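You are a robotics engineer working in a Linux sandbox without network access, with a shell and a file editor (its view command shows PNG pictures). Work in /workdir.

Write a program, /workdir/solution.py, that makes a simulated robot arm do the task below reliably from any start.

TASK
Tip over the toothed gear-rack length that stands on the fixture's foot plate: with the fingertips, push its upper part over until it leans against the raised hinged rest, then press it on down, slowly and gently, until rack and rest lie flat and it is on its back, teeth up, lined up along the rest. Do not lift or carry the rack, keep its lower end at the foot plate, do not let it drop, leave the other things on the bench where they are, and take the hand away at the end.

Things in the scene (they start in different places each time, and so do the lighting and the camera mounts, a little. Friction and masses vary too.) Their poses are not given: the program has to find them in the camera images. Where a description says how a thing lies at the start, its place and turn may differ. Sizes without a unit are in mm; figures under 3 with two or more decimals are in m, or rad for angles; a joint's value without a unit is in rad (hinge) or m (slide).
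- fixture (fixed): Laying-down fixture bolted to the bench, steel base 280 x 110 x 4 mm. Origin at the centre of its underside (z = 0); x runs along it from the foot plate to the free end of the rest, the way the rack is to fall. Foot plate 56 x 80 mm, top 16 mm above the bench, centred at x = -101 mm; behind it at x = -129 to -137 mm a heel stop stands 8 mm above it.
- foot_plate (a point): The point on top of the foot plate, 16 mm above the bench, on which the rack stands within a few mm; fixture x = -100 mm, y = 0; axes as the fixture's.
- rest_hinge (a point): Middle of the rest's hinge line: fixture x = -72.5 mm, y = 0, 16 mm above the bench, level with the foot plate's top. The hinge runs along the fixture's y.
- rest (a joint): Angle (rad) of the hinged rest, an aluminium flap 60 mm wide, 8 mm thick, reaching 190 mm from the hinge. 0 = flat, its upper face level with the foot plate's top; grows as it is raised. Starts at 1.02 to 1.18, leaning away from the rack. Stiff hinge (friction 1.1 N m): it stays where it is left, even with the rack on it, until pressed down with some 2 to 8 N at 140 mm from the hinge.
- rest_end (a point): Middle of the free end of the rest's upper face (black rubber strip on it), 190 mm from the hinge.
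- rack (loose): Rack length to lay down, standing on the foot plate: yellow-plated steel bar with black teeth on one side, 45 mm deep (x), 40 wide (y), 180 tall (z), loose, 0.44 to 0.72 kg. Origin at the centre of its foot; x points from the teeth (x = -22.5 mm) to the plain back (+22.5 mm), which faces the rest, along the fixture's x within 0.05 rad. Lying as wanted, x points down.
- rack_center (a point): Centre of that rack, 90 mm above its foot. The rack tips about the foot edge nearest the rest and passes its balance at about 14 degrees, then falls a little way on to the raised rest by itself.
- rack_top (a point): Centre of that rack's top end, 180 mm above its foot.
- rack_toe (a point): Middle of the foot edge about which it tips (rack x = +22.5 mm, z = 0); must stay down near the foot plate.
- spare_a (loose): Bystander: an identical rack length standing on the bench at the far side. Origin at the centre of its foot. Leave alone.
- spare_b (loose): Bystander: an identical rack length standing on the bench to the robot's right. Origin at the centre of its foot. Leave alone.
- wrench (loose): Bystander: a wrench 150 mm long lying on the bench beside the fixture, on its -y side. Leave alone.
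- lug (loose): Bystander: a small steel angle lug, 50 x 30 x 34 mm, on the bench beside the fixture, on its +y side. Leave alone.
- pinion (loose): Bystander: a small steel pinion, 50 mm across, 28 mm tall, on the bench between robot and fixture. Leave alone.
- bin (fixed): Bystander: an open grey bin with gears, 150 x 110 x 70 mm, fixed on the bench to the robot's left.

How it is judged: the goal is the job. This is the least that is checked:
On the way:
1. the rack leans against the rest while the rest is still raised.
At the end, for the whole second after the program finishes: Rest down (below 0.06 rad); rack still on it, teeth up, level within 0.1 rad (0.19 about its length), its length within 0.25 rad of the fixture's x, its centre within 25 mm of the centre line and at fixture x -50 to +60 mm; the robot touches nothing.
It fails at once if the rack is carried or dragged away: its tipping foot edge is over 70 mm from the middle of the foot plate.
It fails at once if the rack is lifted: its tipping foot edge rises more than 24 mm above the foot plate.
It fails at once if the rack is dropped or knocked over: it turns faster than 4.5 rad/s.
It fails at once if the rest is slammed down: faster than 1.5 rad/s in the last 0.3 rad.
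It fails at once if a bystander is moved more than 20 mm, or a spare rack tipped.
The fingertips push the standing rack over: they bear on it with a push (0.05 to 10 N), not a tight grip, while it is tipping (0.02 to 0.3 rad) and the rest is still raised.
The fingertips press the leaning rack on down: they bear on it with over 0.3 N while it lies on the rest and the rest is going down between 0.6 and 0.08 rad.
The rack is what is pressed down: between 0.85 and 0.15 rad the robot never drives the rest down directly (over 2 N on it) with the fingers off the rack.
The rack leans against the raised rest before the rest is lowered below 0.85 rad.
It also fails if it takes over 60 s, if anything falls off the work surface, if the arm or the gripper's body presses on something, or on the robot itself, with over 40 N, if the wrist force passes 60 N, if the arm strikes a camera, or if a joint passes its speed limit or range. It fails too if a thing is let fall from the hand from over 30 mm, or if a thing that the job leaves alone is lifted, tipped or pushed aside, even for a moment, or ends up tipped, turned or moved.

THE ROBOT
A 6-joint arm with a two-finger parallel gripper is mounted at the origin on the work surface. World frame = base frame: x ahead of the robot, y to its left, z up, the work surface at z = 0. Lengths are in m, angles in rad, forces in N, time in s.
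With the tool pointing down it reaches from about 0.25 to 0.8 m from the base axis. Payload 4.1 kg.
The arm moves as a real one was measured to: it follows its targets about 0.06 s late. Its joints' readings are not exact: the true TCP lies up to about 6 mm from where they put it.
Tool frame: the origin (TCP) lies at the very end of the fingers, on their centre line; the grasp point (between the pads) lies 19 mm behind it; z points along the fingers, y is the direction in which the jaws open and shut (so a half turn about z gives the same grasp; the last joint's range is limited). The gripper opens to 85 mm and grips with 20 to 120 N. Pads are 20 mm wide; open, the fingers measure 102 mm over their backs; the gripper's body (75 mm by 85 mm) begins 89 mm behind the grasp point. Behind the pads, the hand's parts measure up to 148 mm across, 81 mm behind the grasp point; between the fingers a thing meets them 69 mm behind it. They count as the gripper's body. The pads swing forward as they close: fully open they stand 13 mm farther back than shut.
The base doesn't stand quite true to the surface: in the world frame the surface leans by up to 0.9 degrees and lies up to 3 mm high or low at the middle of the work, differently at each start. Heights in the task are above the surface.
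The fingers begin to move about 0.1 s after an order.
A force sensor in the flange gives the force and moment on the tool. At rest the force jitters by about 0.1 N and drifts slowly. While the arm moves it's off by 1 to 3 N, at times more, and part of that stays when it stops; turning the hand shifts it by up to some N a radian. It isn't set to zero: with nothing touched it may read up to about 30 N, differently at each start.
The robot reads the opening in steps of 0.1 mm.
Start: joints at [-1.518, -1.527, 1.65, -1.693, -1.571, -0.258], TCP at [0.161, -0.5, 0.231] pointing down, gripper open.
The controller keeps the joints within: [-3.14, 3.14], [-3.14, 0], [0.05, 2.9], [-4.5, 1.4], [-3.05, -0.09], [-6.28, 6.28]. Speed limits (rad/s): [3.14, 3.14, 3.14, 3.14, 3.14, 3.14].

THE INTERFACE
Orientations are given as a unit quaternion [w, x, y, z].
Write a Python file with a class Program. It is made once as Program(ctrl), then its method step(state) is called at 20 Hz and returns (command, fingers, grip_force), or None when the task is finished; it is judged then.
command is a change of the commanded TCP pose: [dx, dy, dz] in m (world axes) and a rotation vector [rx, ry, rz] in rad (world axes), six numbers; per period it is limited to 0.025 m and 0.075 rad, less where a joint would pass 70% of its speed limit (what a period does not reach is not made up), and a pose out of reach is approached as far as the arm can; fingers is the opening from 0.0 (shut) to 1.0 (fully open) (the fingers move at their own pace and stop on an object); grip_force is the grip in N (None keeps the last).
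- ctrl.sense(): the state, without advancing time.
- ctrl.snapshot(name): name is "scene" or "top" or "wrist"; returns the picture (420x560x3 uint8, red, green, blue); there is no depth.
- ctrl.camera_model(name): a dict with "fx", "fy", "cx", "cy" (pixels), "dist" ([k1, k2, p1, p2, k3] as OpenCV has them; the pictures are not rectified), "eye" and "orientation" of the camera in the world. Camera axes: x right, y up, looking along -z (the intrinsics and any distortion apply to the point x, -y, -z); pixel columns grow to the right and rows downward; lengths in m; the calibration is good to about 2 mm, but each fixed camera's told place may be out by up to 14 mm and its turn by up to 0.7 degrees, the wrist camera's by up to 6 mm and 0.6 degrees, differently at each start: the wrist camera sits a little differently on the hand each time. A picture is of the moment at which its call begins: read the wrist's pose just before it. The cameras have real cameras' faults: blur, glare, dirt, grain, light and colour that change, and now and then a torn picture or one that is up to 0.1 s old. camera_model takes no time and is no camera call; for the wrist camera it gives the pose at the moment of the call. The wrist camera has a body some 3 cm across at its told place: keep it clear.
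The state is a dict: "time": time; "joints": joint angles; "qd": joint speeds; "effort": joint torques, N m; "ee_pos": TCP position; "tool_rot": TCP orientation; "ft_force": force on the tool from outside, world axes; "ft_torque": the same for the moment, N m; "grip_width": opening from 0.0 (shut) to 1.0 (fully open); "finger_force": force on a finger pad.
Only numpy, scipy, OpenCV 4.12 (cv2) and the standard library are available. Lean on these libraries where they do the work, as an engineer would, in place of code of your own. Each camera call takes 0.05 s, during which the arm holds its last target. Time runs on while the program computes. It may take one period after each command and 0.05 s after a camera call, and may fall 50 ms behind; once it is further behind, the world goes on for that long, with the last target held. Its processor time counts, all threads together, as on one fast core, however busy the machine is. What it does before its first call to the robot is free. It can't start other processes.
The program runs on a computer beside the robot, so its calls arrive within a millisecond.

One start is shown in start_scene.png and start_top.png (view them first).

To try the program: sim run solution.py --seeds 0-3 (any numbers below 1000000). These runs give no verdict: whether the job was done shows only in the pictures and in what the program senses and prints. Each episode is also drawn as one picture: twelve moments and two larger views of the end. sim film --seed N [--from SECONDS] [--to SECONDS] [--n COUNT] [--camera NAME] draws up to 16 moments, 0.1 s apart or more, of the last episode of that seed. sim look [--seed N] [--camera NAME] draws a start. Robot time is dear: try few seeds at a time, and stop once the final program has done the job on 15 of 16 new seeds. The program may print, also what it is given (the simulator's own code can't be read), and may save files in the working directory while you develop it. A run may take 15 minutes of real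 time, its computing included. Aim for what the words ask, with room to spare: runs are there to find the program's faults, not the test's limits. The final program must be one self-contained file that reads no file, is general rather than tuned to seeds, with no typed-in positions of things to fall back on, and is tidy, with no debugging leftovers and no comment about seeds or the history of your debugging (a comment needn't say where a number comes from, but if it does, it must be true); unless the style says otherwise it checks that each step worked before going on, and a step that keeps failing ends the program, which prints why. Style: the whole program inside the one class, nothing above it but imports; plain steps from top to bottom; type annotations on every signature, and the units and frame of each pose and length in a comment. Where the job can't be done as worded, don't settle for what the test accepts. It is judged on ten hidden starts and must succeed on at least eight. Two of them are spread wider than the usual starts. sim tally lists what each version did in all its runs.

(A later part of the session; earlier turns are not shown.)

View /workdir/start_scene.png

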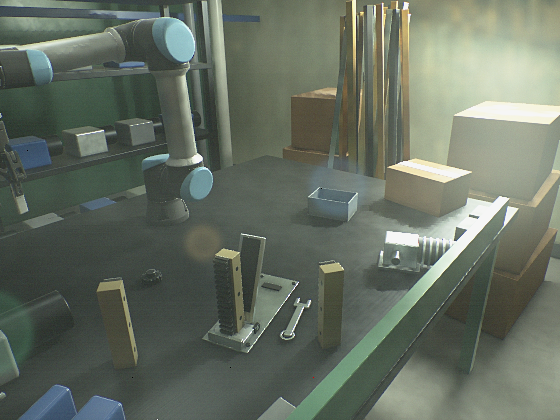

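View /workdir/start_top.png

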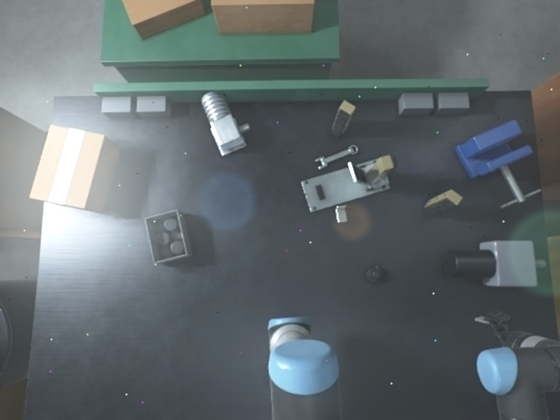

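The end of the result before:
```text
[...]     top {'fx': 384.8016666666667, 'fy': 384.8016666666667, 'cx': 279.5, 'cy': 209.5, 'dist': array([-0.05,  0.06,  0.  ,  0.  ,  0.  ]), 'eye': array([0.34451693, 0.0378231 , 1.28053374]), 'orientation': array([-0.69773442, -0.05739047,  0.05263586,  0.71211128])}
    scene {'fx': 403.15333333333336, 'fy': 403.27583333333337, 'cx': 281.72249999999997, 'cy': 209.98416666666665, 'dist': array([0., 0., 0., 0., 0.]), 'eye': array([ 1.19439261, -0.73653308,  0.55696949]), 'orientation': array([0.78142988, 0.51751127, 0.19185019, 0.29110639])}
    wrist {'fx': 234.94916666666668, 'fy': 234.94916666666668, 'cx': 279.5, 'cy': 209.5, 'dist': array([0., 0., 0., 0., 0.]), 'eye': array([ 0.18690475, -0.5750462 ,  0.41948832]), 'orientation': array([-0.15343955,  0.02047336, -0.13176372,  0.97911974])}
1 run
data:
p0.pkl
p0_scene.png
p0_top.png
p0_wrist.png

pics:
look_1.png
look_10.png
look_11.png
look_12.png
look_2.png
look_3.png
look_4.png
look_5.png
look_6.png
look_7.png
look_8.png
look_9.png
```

```bash
cd /workdir; python3 -c "
import cv2,numpy as np,pickle
from scipy.spatial.transform import Rotation as R
d=pickle.load(open('data/p0.pkl','rb'))
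q=lambda w:R.from_quat(w,scalar_first=True).as_matrix()
T=q([0,8.08027507e-01, -5.89144757e-01,0]);p=np.array([ 0.16055115, -0.49983707,  0.23115592])
m=d['wrist'][0]
print(T);print(T.T@(m['eye']-p));print(T.T@q(m['orientation']))
cv2.imwrite('m.png',cv2.resize(np.hstack([d[n][1][...,::-1] for n in ('wrist','scene')]),None,fx=1.6,fy=1.6,interpolation=cv2.INTER_CUBIC))"
```

View /workdir/m.png

```text
[[ 0.30581691 -0.95209034  0.        ]
 [-0.95209034 -0.30581691 -0.        ]
 [ 0.          0.         -1.        ]]
[ 0.07966526 -0.00209078 -0.1883324 ]
[[ 5.22841904e-05  9.64438376e-01  2.64307806e-01]
 [ 9.99999940e-01 -1.41291795e-04  3.17747112e-04]
 [ 3.43792033e-04  2.64307774e-01 -9.64438325e-01]]
```

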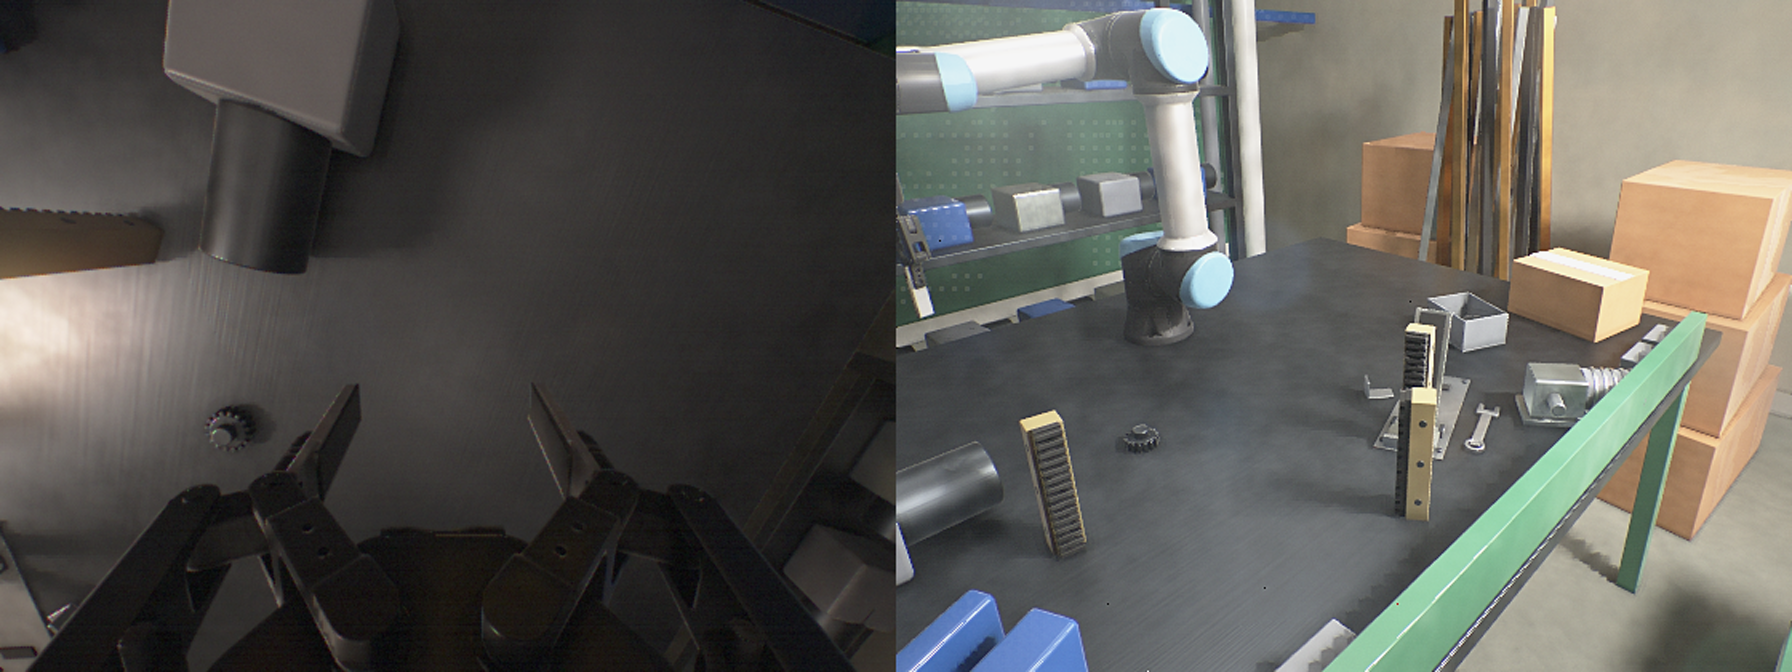

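```bash
cd /workdir; time (for s in $(seq 13 60); do sim look --seed $s --camera top >/dev/null; done); mkdir -p data/top; cp pics/look_*.png data/top/; python3 -c "
import cv2,numpy as np
ims=[cv2.resize(cv2.imread(f'data/top/look_{i}.png')[80:300,170:470],None,fx=1.1,fy=1.1) for i in range(13,61)]
cv2.imwrite('m.png',np.vstack([np.hstack(ims[i:i+6]) for i in range(0,48,6)]))"
```

View /workdir/m.png

```text

real	1m51.494s
user	0m1.550s
sys	0m0.347s
```

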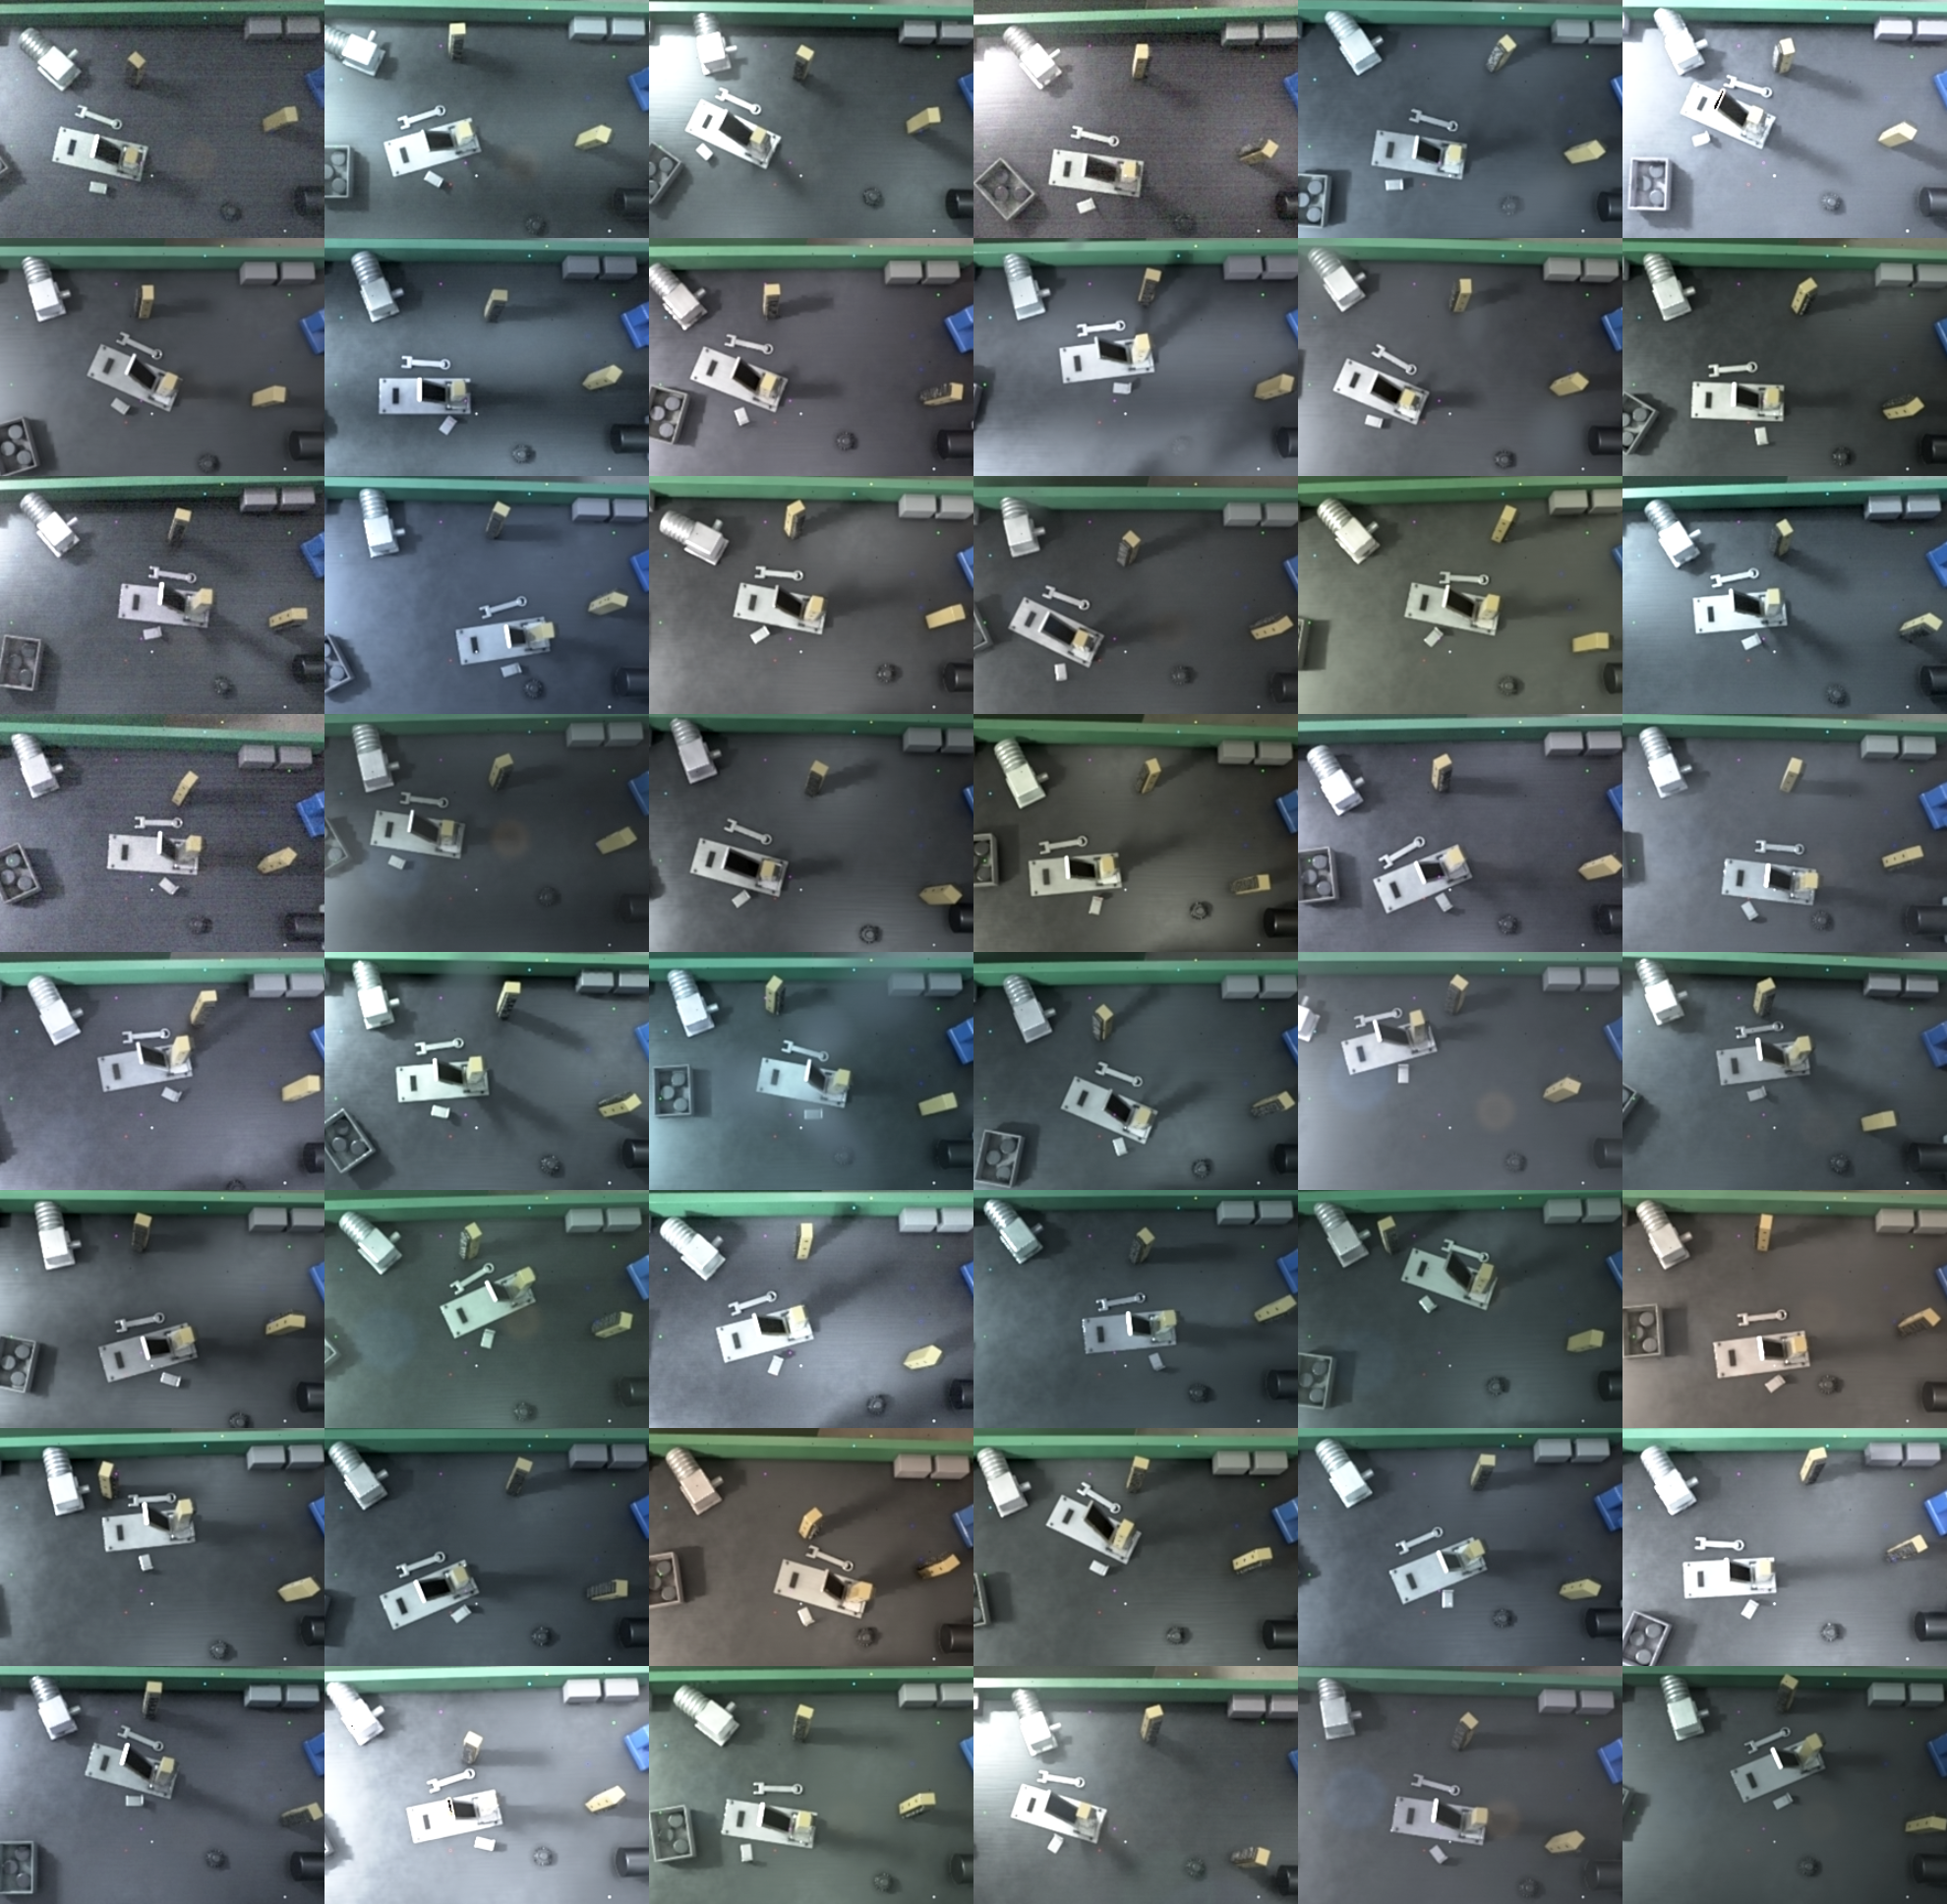

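```bash
cd /workdir; cat > dev/coarse.py <<'E'
import numpy as np, cv2, pickle, time
from scipy.spatial.transform import Rotation as R
def project(cam, P):
    Rm=R.from_quat(cam['orientation'],scalar_first=True).as_matrix()
    c=(P-cam['eye'])@Rm
    x=c[...,0]/-c[...,2]; y=c[...,1]/c[...,2]
    k1,k2,p1,p2,k3=cam['dist']; r=x*x+y*y; g=1+r*(k1+r*(k2+r*k3))
    return np.stack([cam['fx']*x*g+cam['cx'],cam['fy']*y*g+cam['cy']],-1)
def sample(img,uv):
    uv=uv.astype(np.float32)
    return cv2.remap(img,uv.reshape(-1,uv.shape[-2],2),None,cv2.INTER_LINEAR,borderMode=cv2.BORDER_REPLICATE).reshape(uv.shape[:-1]+img.shape[2:])
def place(p,P):
    c,s=np.cos(p[2]),np.sin(p[2])
    return P@np.array([[c,s,0],[-s,c,0],[0,0,1]])+[p[0],p[1],0]
def coarse(img,cam):
    g=cv2.GaussianBlur(cv2.cvtColor(img,cv2.COLOR_RGB2GRAY).astype(np.float32),(0,0),0.8)
    st=0.004
    xs=np.arange(0.05,1.0,st); ys=np.arange(-0.75,0.75,st)
    X,Y=np.meshgrid(xs,ys)
    plan=sample(g,project(cam,np.stack([X,Y,0*X+0.004],-1)))
    gx=cv2.Sobel(plan,cv2.CV_32F,1,0)/8; gy=cv2.Sobel(plan,cv2.CV_32F,0,1)/8
    m=np.hypot(gx,gy)+4
    gx=cv2.GaussianBlur(gx/m,(0,0),0.7);gy=cv2.GaussianBlur(gy/m,(0,0),0.7)
    c=[]
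    for yaw in np.radians(np.arange(0,180,3)):
        u=np.array([np.cos(yaw),np.sin(yaw)]); v=np.array([-u[1],u[0]])
        sc=0
        for n,t,d,h in ((u,v,.14,.055),(v,u,.055,.14)):
            k=np.zeros((81,81),np.float32)
            for sg in (1,-1):
                q=np.rint((sg*d*n+np.arange(-h,h,st)[:,None]*t)/st).astype(int)+40
                np.add.at(k,(q[:,1],q[:,0]),-sg)
            sc=sc+cv2.filter2D((gx*n[0]+gy*n[1]).astype(np.float32),-1,k/195,borderType=cv2.BORDER_CONSTANT)
        _,mx,_,(i,j)=cv2.minMaxLoc(sc)
        c.append((mx,xs[i],ys[j],yaw))
    c.sort(reverse=True)
    best=c[0]
    oth=[k for k in c if np.hypot(k[1]-best[1],k[2]-best[2])>0.1]
    p=np.array(best[1:])
    s=np.linspace(.05,.15,8)[:,None]
    face=(np.array([-.0725,0,.016])+s*[np.cos(1.1),0,np.sin(1.1)])[:,None]+np.linspace(-.012,.012,3)[:,None]*[0,1,0]
    d=[sample(g,project(cam,place(p+[0,0,a],face))).mean() for a in (0,np.pi)]
    if d[1]<d[0]: p[2]-=np.pi
    return p,best[0],oth[0][0] if oth else 0,d
if __name__=='__main__':
    cam=pickle.load(open('data/p0.pkl','rb'))['top'][0]
    for i in range(1,61):
        im=cv2.imread(f'data/top/look_{i}.png')[...,::-1].copy()
        t=time.process_time(); p,a,b,d=coarse(im,cam)
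        print(i,p[:2].round(3),round(np.degrees(p[2])),round(a,2),round(b,2),np.round(d),round(time.process_time()-t,2))
E
python3 dev/coarse.py
```

```text
1 [0.638 0.122] 111 0.6 0.56 [ 99. 225.] 1.45
2 [ 0.586 -0.046] 66 0.69 0.43 [ 28. 171.] 0.85
3 [ 0.586 -0.01 ] 90 0.75 0.41 [ 51. 205.] 0.67
4 [ 0.57  -0.026] 66 0.66 0.47 [ 18. 197.] 0.64
5 [0.658 0.018] 78 0.6 0.43 [ 64. 189.] 0.63
6 [0.454 0.086] 81 0.81 0.45 [ 18. 187.] 0.62
7 [0.574 0.15 ] 72 0.71 0.43 [ 16. 166.] 0.64
8 [0.522 0.122] 102 0.75 0.48 [ 26. 168.] 0.65
9 [ 0.642 -0.058] 102 0.68 0.53 [ 83. 217.] 0.65
10 [ 0.678 -0.066] 69 0.62 0.34 [ 17. 168.] 0.63
11 [ 0.494 -0.006] 63 0.73 0.49 [105. 253.] 0.66
12 [0.47  0.178] 69 0.81 0.43 [ 32. 254.] 0.67
13 [0.506 0.106] 75 0.8 0.43 [ 43. 233.] 0.65
14 [0.526 0.078] 105 0.78 0.43 [ 46. 213.] 0.66
15 [0.57  0.154] 63 0.77 0.41 [ 52. 175.] 0.64
16 [0.446 0.034] 81 0.82 0.59 [ 43. 129.] 0.66
17 [0.502 0.042] 81 0.76 0.47 [ 31. 202.] 0.66
18 [0.626 0.086] 66 0.62 0.47 [ 49. 149.] 0.63
19 [ 0.55  -0.002] 66 0.69 0.46 [ 25. 157.] 0.66
20 [0.494 0.106] 90 0.77 0.46 [ 27. 209.] 0.66
21 [0.546 0.134] 66 0.73 0.48 [ 25. 229.] 0.63
22 [ 0.602 -0.002] 96 0.68 0.45 [ 28. 156.] 0.62
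23 [0.51  0.158] 66 0.83 0.41 [ 15. 227.] 0.63
24 [0.474 0.058] 87 0.84 0.43 [ 22. 229.] 0.66
25 [ 0.578 -0.098] 84 0.69 0.41 [ 37. 165.] 0.62
26 [ 0.466 -0.138] 96 0.73 0.43 [ 37. 197.] 0.61
27 [0.57  0.006] 78 0.73 0.48 [ 20. 176.] 0.61
28 [0.502 0.158] 63 0.83 0.5 [ 31. 140.] 0.75
29 [ 0.57  -0.066] 78 0.66 0.49 [ 23. 134.] 0.86
30 [0.562 0.05 ] 93 0.65 0.64 [ 23. 201.] 0.88
31 [ 0.542 -0.062] 84 0.74 0.38 [105. 214.] 0.86
32 [0.61  0.126] 81 0.64 0.35 [ 40. 174.] 0.87
33 [0.51  0.134] 72 0.75 0.44 [ 6. 93.] 0.89
34 [0.486 0.102] 93 0.79 0.45 [ 14. 187.] 0.89
35 [0.47 0.03] 111 0.8 0.48 [ 38. 215.] 0.89
36 [ 0.458 -0.038] 81 0.76 0.37 [ 36. 195.] 0.89
37 [ 0.626 -0.038] 99 0.67 0.53 [ 40. 173.] 0.89
38 [0.582 0.05 ] 93 0.69 0.43 [ 30. 223.] 0.9
39 [ 0.574 -0.066] 78 0.73 0.44 [ 68. 215.] 0.89
40 [ 0.49  -0.006] 66 0.77 0.53 [ 17. 151.] 0.9
41 [0.694 0.13 ] 105 0.58 0.36 [ 56. 187.] 0.9
42 [ 0.638 -0.026] 96 0.63 0.49 [ 42. 167.] 0.9
43 [ 0.474 -0.042] 105 0.71 0.47 [ 16. 156.] 0.91
44 [ 0.626 -0.098] 114 0.74 0.55 [ 59. 208.] 1.19
45 [0.538 0.054] 105 0.73 0.47 [ 38. 207.] 1.72
46 [ 0.542 -0.07 ] 93 0.7 0.4 [ 26. 168.] 1.11
47 [ 0.71  -0.062] 69 0.61 0.38 [ 26. 122.] 1.26
48 [ 0.47  -0.014] 96 0.8 0.45 [ 43. 218.] 1.65
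49 [ 0.666 -0.05 ] 96 0.68 0.53 [ 28. 200.] 1.83
50 [0.466 0.09 ] 111 0.75 0.38 [  9. 175.] 1.89
51 [ 0.478 -0.122] 72 0.78 0.44 [ 23. 183.] 1.97
52 [0.67  0.038] 63 0.66 0.42 [ 12. 130.] 1.04
53 [ 0.538 -0.022] 111 0.77 0.37 [104. 204.] 0.92
54 [0.518 0.082] 93 0.8 0.35 [ 56. 255.] 0.92
55 [0.658 0.002] 72 0.59 0.48 [ 22. 143.] 0.92
56 [0.514 0.01 ] 102 0.74 0.39 [ 65. 229.] 0.92
57 [0.494 0.046] 81 0.75 0.41 [ 39. 198.] 0.92
58 [0.526 0.15 ] 72 0.75 0.58 [ 71. 167.] 0.92
59 [ 0.502 -0.022] 81 0.68 0.34 [ 44. 167.] 0.94
60 [ 0.662 -0.074] 111 0.64 0.35 [ 30. 149.] 0.97
```

```bash
cd /workdir; (sed '/^if __name__/,$d' dev/coarse.py; cat <<'E'
class Program:
    def __init__(s, ctrl):
        s.c=ctrl; s.g=s.run(); s.f=0.0; s.log=[]
    def step(s, st):
        s.st=st; s.log.append(st)
        c=next(s.g,None)
        return None if c is None else (c,s.f,40)
    def pose(s): return s.st['ee_pos'].copy(), R.from_quat(s.st['tool_rot'],scalar_first=True)
    def move(s,p,r,v=.25,w=1.0):
        for k in range(2):
            p0,r0=s.pose(); d=p-p0; a=(r*r0.inv()).as_rotvec()
            n=int(max(np.linalg.norm(d)/v,np.linalg.norm(a)/w)*20*1.5)+2
            u=np.linspace(0,1,n+1); u=u*u*(3-2*u)
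            for du in np.diff(u): yield np.r_[d*du,a*du]
            for _ in range(5): yield np.zeros(6)
            e=np.linalg.norm(p-s.pose()[0])
            if e<.001: break
        print('moved',round(s.st['time'],2),round(e,4),s.st['joints'].round(2),s.st['ft_force'].round(1))
    def run(s):
        D={'top':(s.c.camera_model('top'),s.c.snapshot('top')),'scene':(s.c.camera_model('scene'),s.c.snapshot('scene')),'w':[]}
        p,a,b,d=coarse(D['top'][1],D['top'][0]); print(p,a,b,d); D['p']=p
        def ori(h,tilt=0): return R.from_euler('z',p[2]+h)*R.from_euler('y',-tilt)*R.from_euler('x',np.pi)
        p0,r0=s.pose()
        yield from s.move(p0+[0,0,.09],r0)
        for P,h,t in (((-.02,0,.27),-np.pi,0),((-.02,0.08,.27),-np.pi/2,0),((-.17,0,.27),0,0),((-.15,0,.23),0,0.35),((-.10,0,.23),0,0)):
            yield from s.move(place(p,np.array(P)),ori(h,t))
            D['w'].append((s.c.sense(),s.c.camera_model('wrist'),s.c.snapshot('wrist'),s.c.snapshot('wrist')))
        D['log']=s.log
        pickle.dump(D,open('data/v_%d.pkl'%int(abs(p[0]*1000)),'wb'))
E
) > dev/probe1.py; sim run dev/probe1.py --seeds 4; ls data
```

```text
seed 4: ran (14.46 s, 0.61 s of it while the program computed)
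  peaks (forces smoothed over 0.04 s; joint_speed as a share of its limit): {'wrist_N': 1.71, 'joint_speed': 0.36}
  printed:
    [ 0.574      -0.03        1.15191731] 0.6652079820632935 0.5173037648200989 [np.float32(18.116278), np.float32(189.50392)]
    moved 1.56 0.0 [-1.52 -1.53  1.42 -1.46 -1.57 -0.26] [-12.3  -0.9  -3.7]
    moved 5.56 0.0 [-0.32 -1.43  1.44 -1.58 -1.57  1.67] [-12.7   0.8  -3.8]
    moved 8.36 0.0 [-0.31 -1.61  1.64 -1.59 -1.57  0.11] [-10.1  -1.5  -3.8]
    moved 11.16 0.0 [-0.6  -1.5   1.52 -1.59 -1.57 -1.76] [-7.9  0.6 -3.6]
    moved 12.11 0.0 [-0.76 -1.49  1.63 -1.59 -1.24 -1.93] [-8.1 -0.5 -3.3]
    moved 13.06 0.0001 [-0.47 -1.47  1.6  -1.69 -1.57 -1.62] [-8.4 -0.2 -3.9]
seed 4 drawn, picture: /workdir/pics/film_2_4.png
1 run
p0.pkl
p0_scene.png
p0_top.png
p0_wrist.png
top
v_574.pkl
```

```bash
cd /workdir; python3 -c "
import cv2,numpy as np,pickle
D=pickle.load(open('data/v_574.pkl','rb'))
ims=[w[2][...,::-1] for w in D['w']]+[D['scene'][1][...,::-1]]
ims=[cv2.resize(i,None,fx=1.6,fy=1.6,interpolation=cv2.INTER_CUBIC) for i in ims]
cv2.imwrite('m.png',np.vstack([np.hstack(ims[i:i+2]) for i in (0,2,4)]))
F=np.array([np.r_[s['time'],s['ft_force']] for s in D['log']])
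import matplotlib; matplotlib.use('Agg'); import matplotlib.pyplot as P
P.plot(F[:,0],F[:,1:]);P.savefig('f.png')
"
```

View /workdir/m.png

```text
Traceback (most recent call last):
  File "<string>", line 8, in <module>
    import matplotlib; matplotlib.use('Agg'); import matplotlib.pyplot as P
    ^^^^^^^^^^^^^^^^^
ModuleNotFoundError: No module named 'matplotlib'
```

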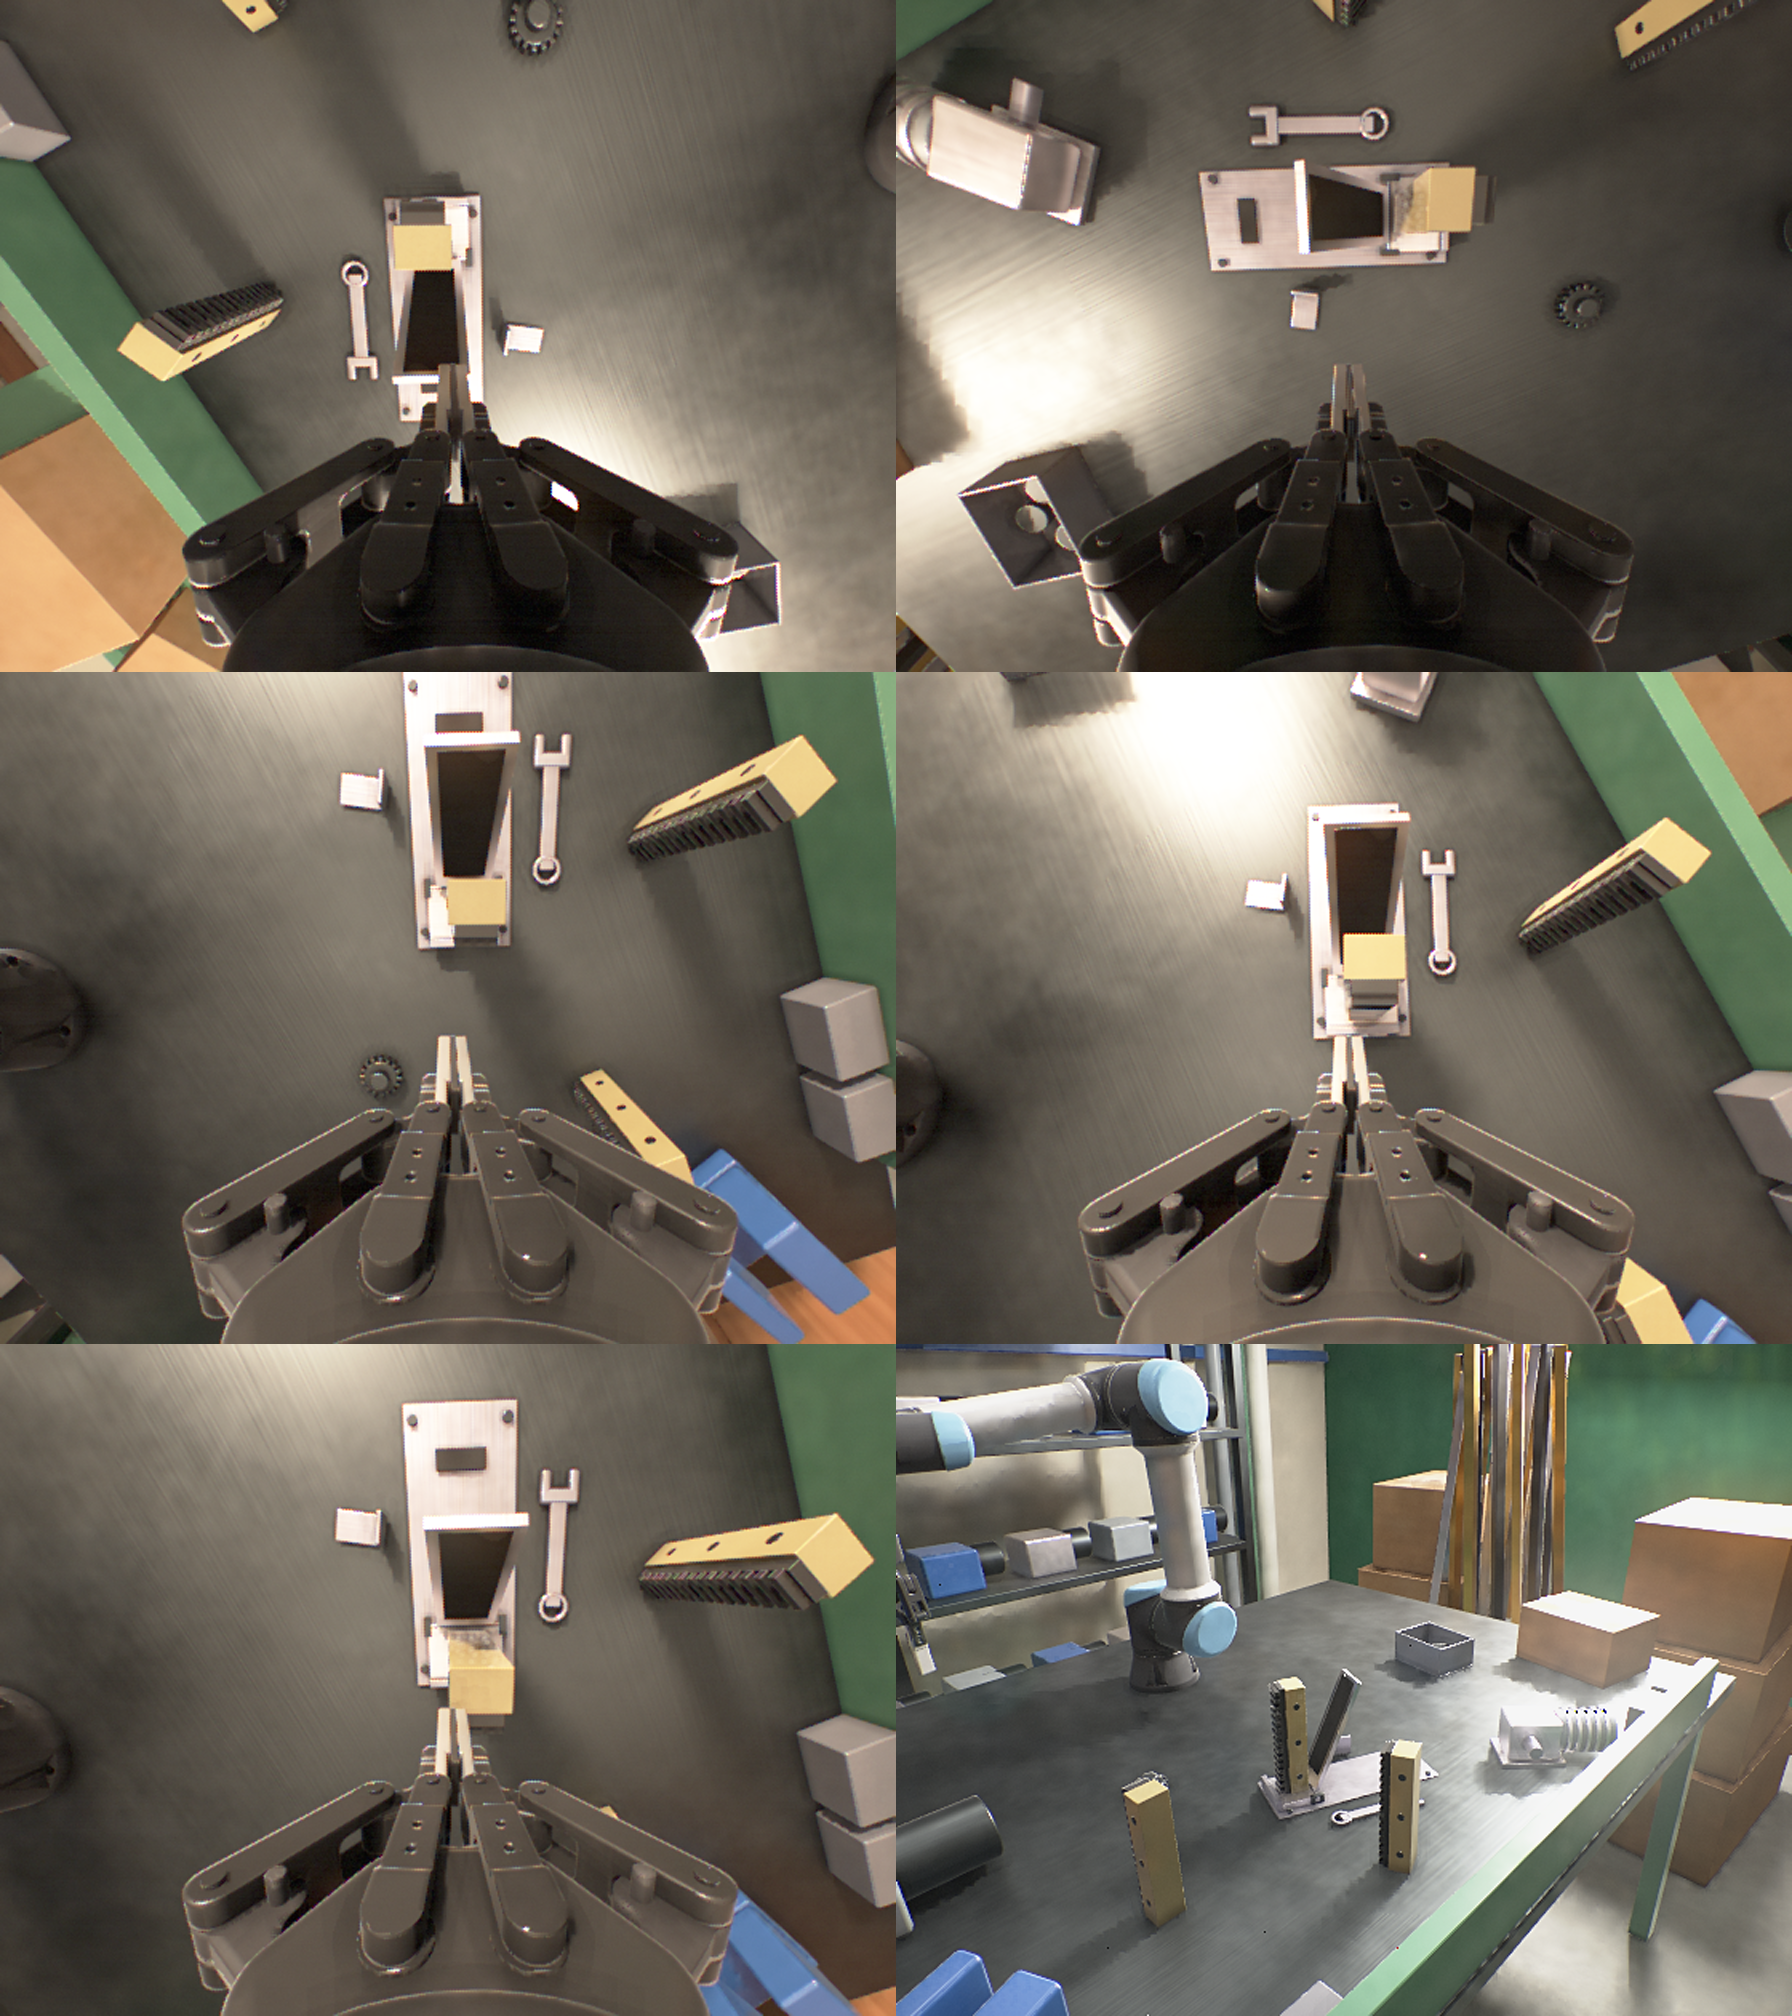

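```bash
cd /workdir; python3 -c "
import cv2,numpy as np,pickle
D=pickle.load(open('data/v_574.pkl','rb'))
w=[w[2][...,::-1] for w in D['w']]
z=lambda i:cv2.resize(i,(800,800),interpolation=cv2.INTER_CUBIC)
cv2.imwrite('m.png',np.vstack([np.hstack([z(w[1][40:240,180:380]),z(w[4][30:240,190:400])]),np.hstack([z(w[3][60:240,200:380]),z(w[2][10:190,370:550])])]))
for s in D['log'][::6]: print(round(s['time'],2),s['ft_force'].round(1))
"
for s in 9 11 54 16 31 33; do sim look --seed $s --camera wrist; done;  python3 -c "
import cv2,numpy as np
ims=[cv2.imread(f'pics/look_{i}.png') for i in (9,11,54,16,31,33)]
cv2.imwrite('m2.png',np.vstack([np.hstack(ims[i:i+3]) for i in (0,3)]))"
```

View /workdir/m.png

View /workdir/m2.png

```text
0.0 [-12.3  -1.   -3.7]
1.01 [-12.1  -0.7  -4.9]
1.31 [-12.1  -0.5  -2.4]
1.61 [-12.   -1.2  -3.6]
1.91 [-12.2  -1.4  -4.2]
2.21 [-13.   -1.1  -3.1]
2.51 [-12.9  -1.7  -3.7]
2.81 [-12.7  -1.   -3.5]
3.11 [-12.9  -0.4  -3.6]
3.41 [-11.8  -0.5  -3.3]
3.71 [-12.4   0.3  -3. ]
4.01 [-12.8  -0.4  -4.4]
4.31 [-13.   -0.2  -4.2]
4.61 [-12.    0.4  -3.6]
4.91 [-12.2   0.5  -4.2]
5.21 [-12.    0.8  -3.8]
5.51 [-12.6   0.6  -3.4]
5.91 [-12.8   0.4  -3.7]
6.21 [-11.7   0.6  -3.8]
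6.51 [-11.8  -0.1  -4.2]
6.81 [-12.6  -0.3  -4.4]
7.11 [-11.8  -1.5  -4.2]
7.41 [-10.9  -1.9  -4.2]
7.71 [-9.8 -1.9 -2.8]
8.01 [-10.3  -1.7  -3.6]
8.31 [-9.9 -2.1 -3.9]
8.71 [-10.3  -1.4  -3.5]
9.01 [-10.3  -1.8  -3.9]
9.31 [-9.5 -1.2 -3.3]
9.61 [-8.5 -1.9 -4.1]
9.91 [-9.2 -1.1 -3.5]
10.21 [-7.4  0.2 -3.5]
10.51 [-8.5 -0.1 -4.6]
10.81 [-7.8 -0.4 -4. ]
11.11 [-7.8  0.4 -3.9]
11.51 [-7.1  0.8 -3.3]
11.81 [-7.8 -0.9 -3.5]
12.11 [-8.1 -0.5 -3.3]
12.51 [-7.9 -1.6 -3.3]
12.81 [-6.9  1.4 -3.4]
picture: /workdir/pics/look_61.png
picture: /workdir/pics/look_62.png
picture: /workdir/pics/look_63.png
picture: /workdir/pics/look_64.png
picture: /workdir/pics/look_65.png
picture: /workdir/pics/look_66.png
```

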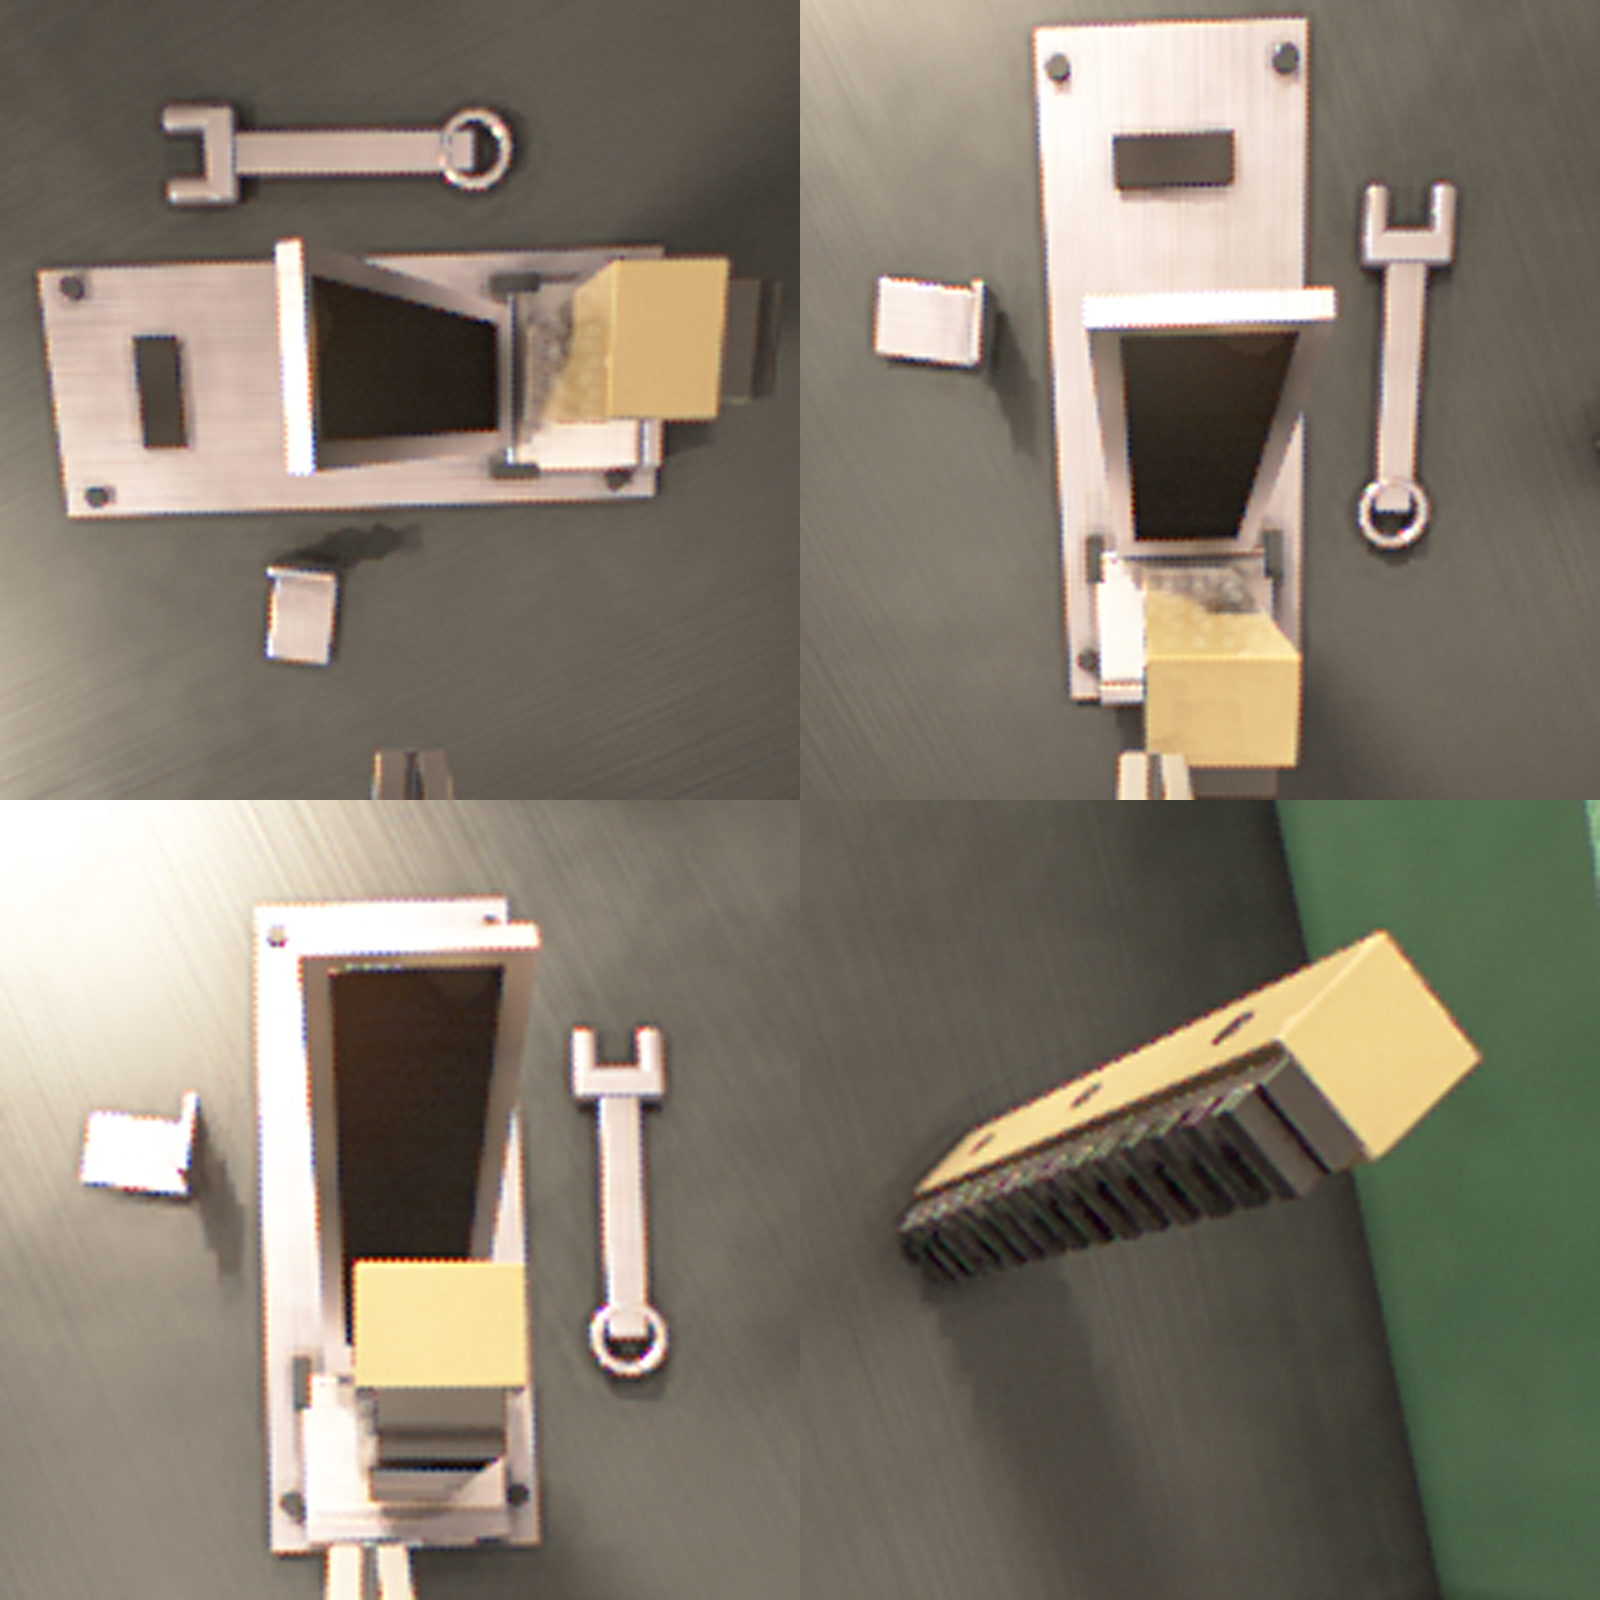

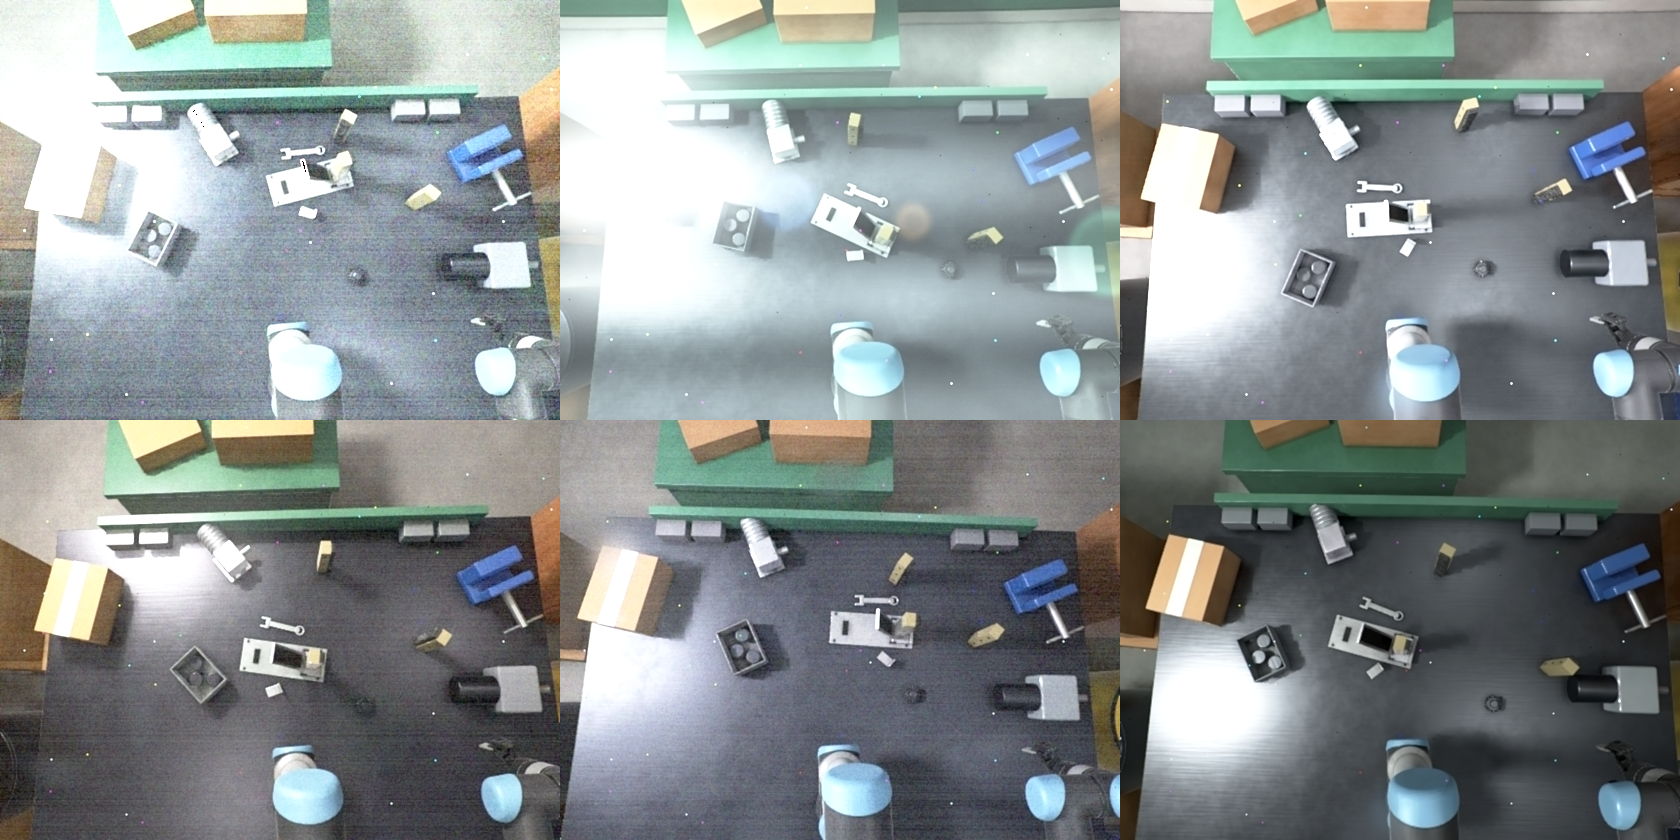

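```bash
cd /workdir; python3 -c "
import cv2,numpy as np
ims=[cv2.imread(f'pics/look_{i}.png') for i in range(61,67)]
cv2.imwrite('m2.png',np.vstack([np.hstack(ims[i:i+3]) for i in (0,3)]))"
```

View /workdir/m2.png

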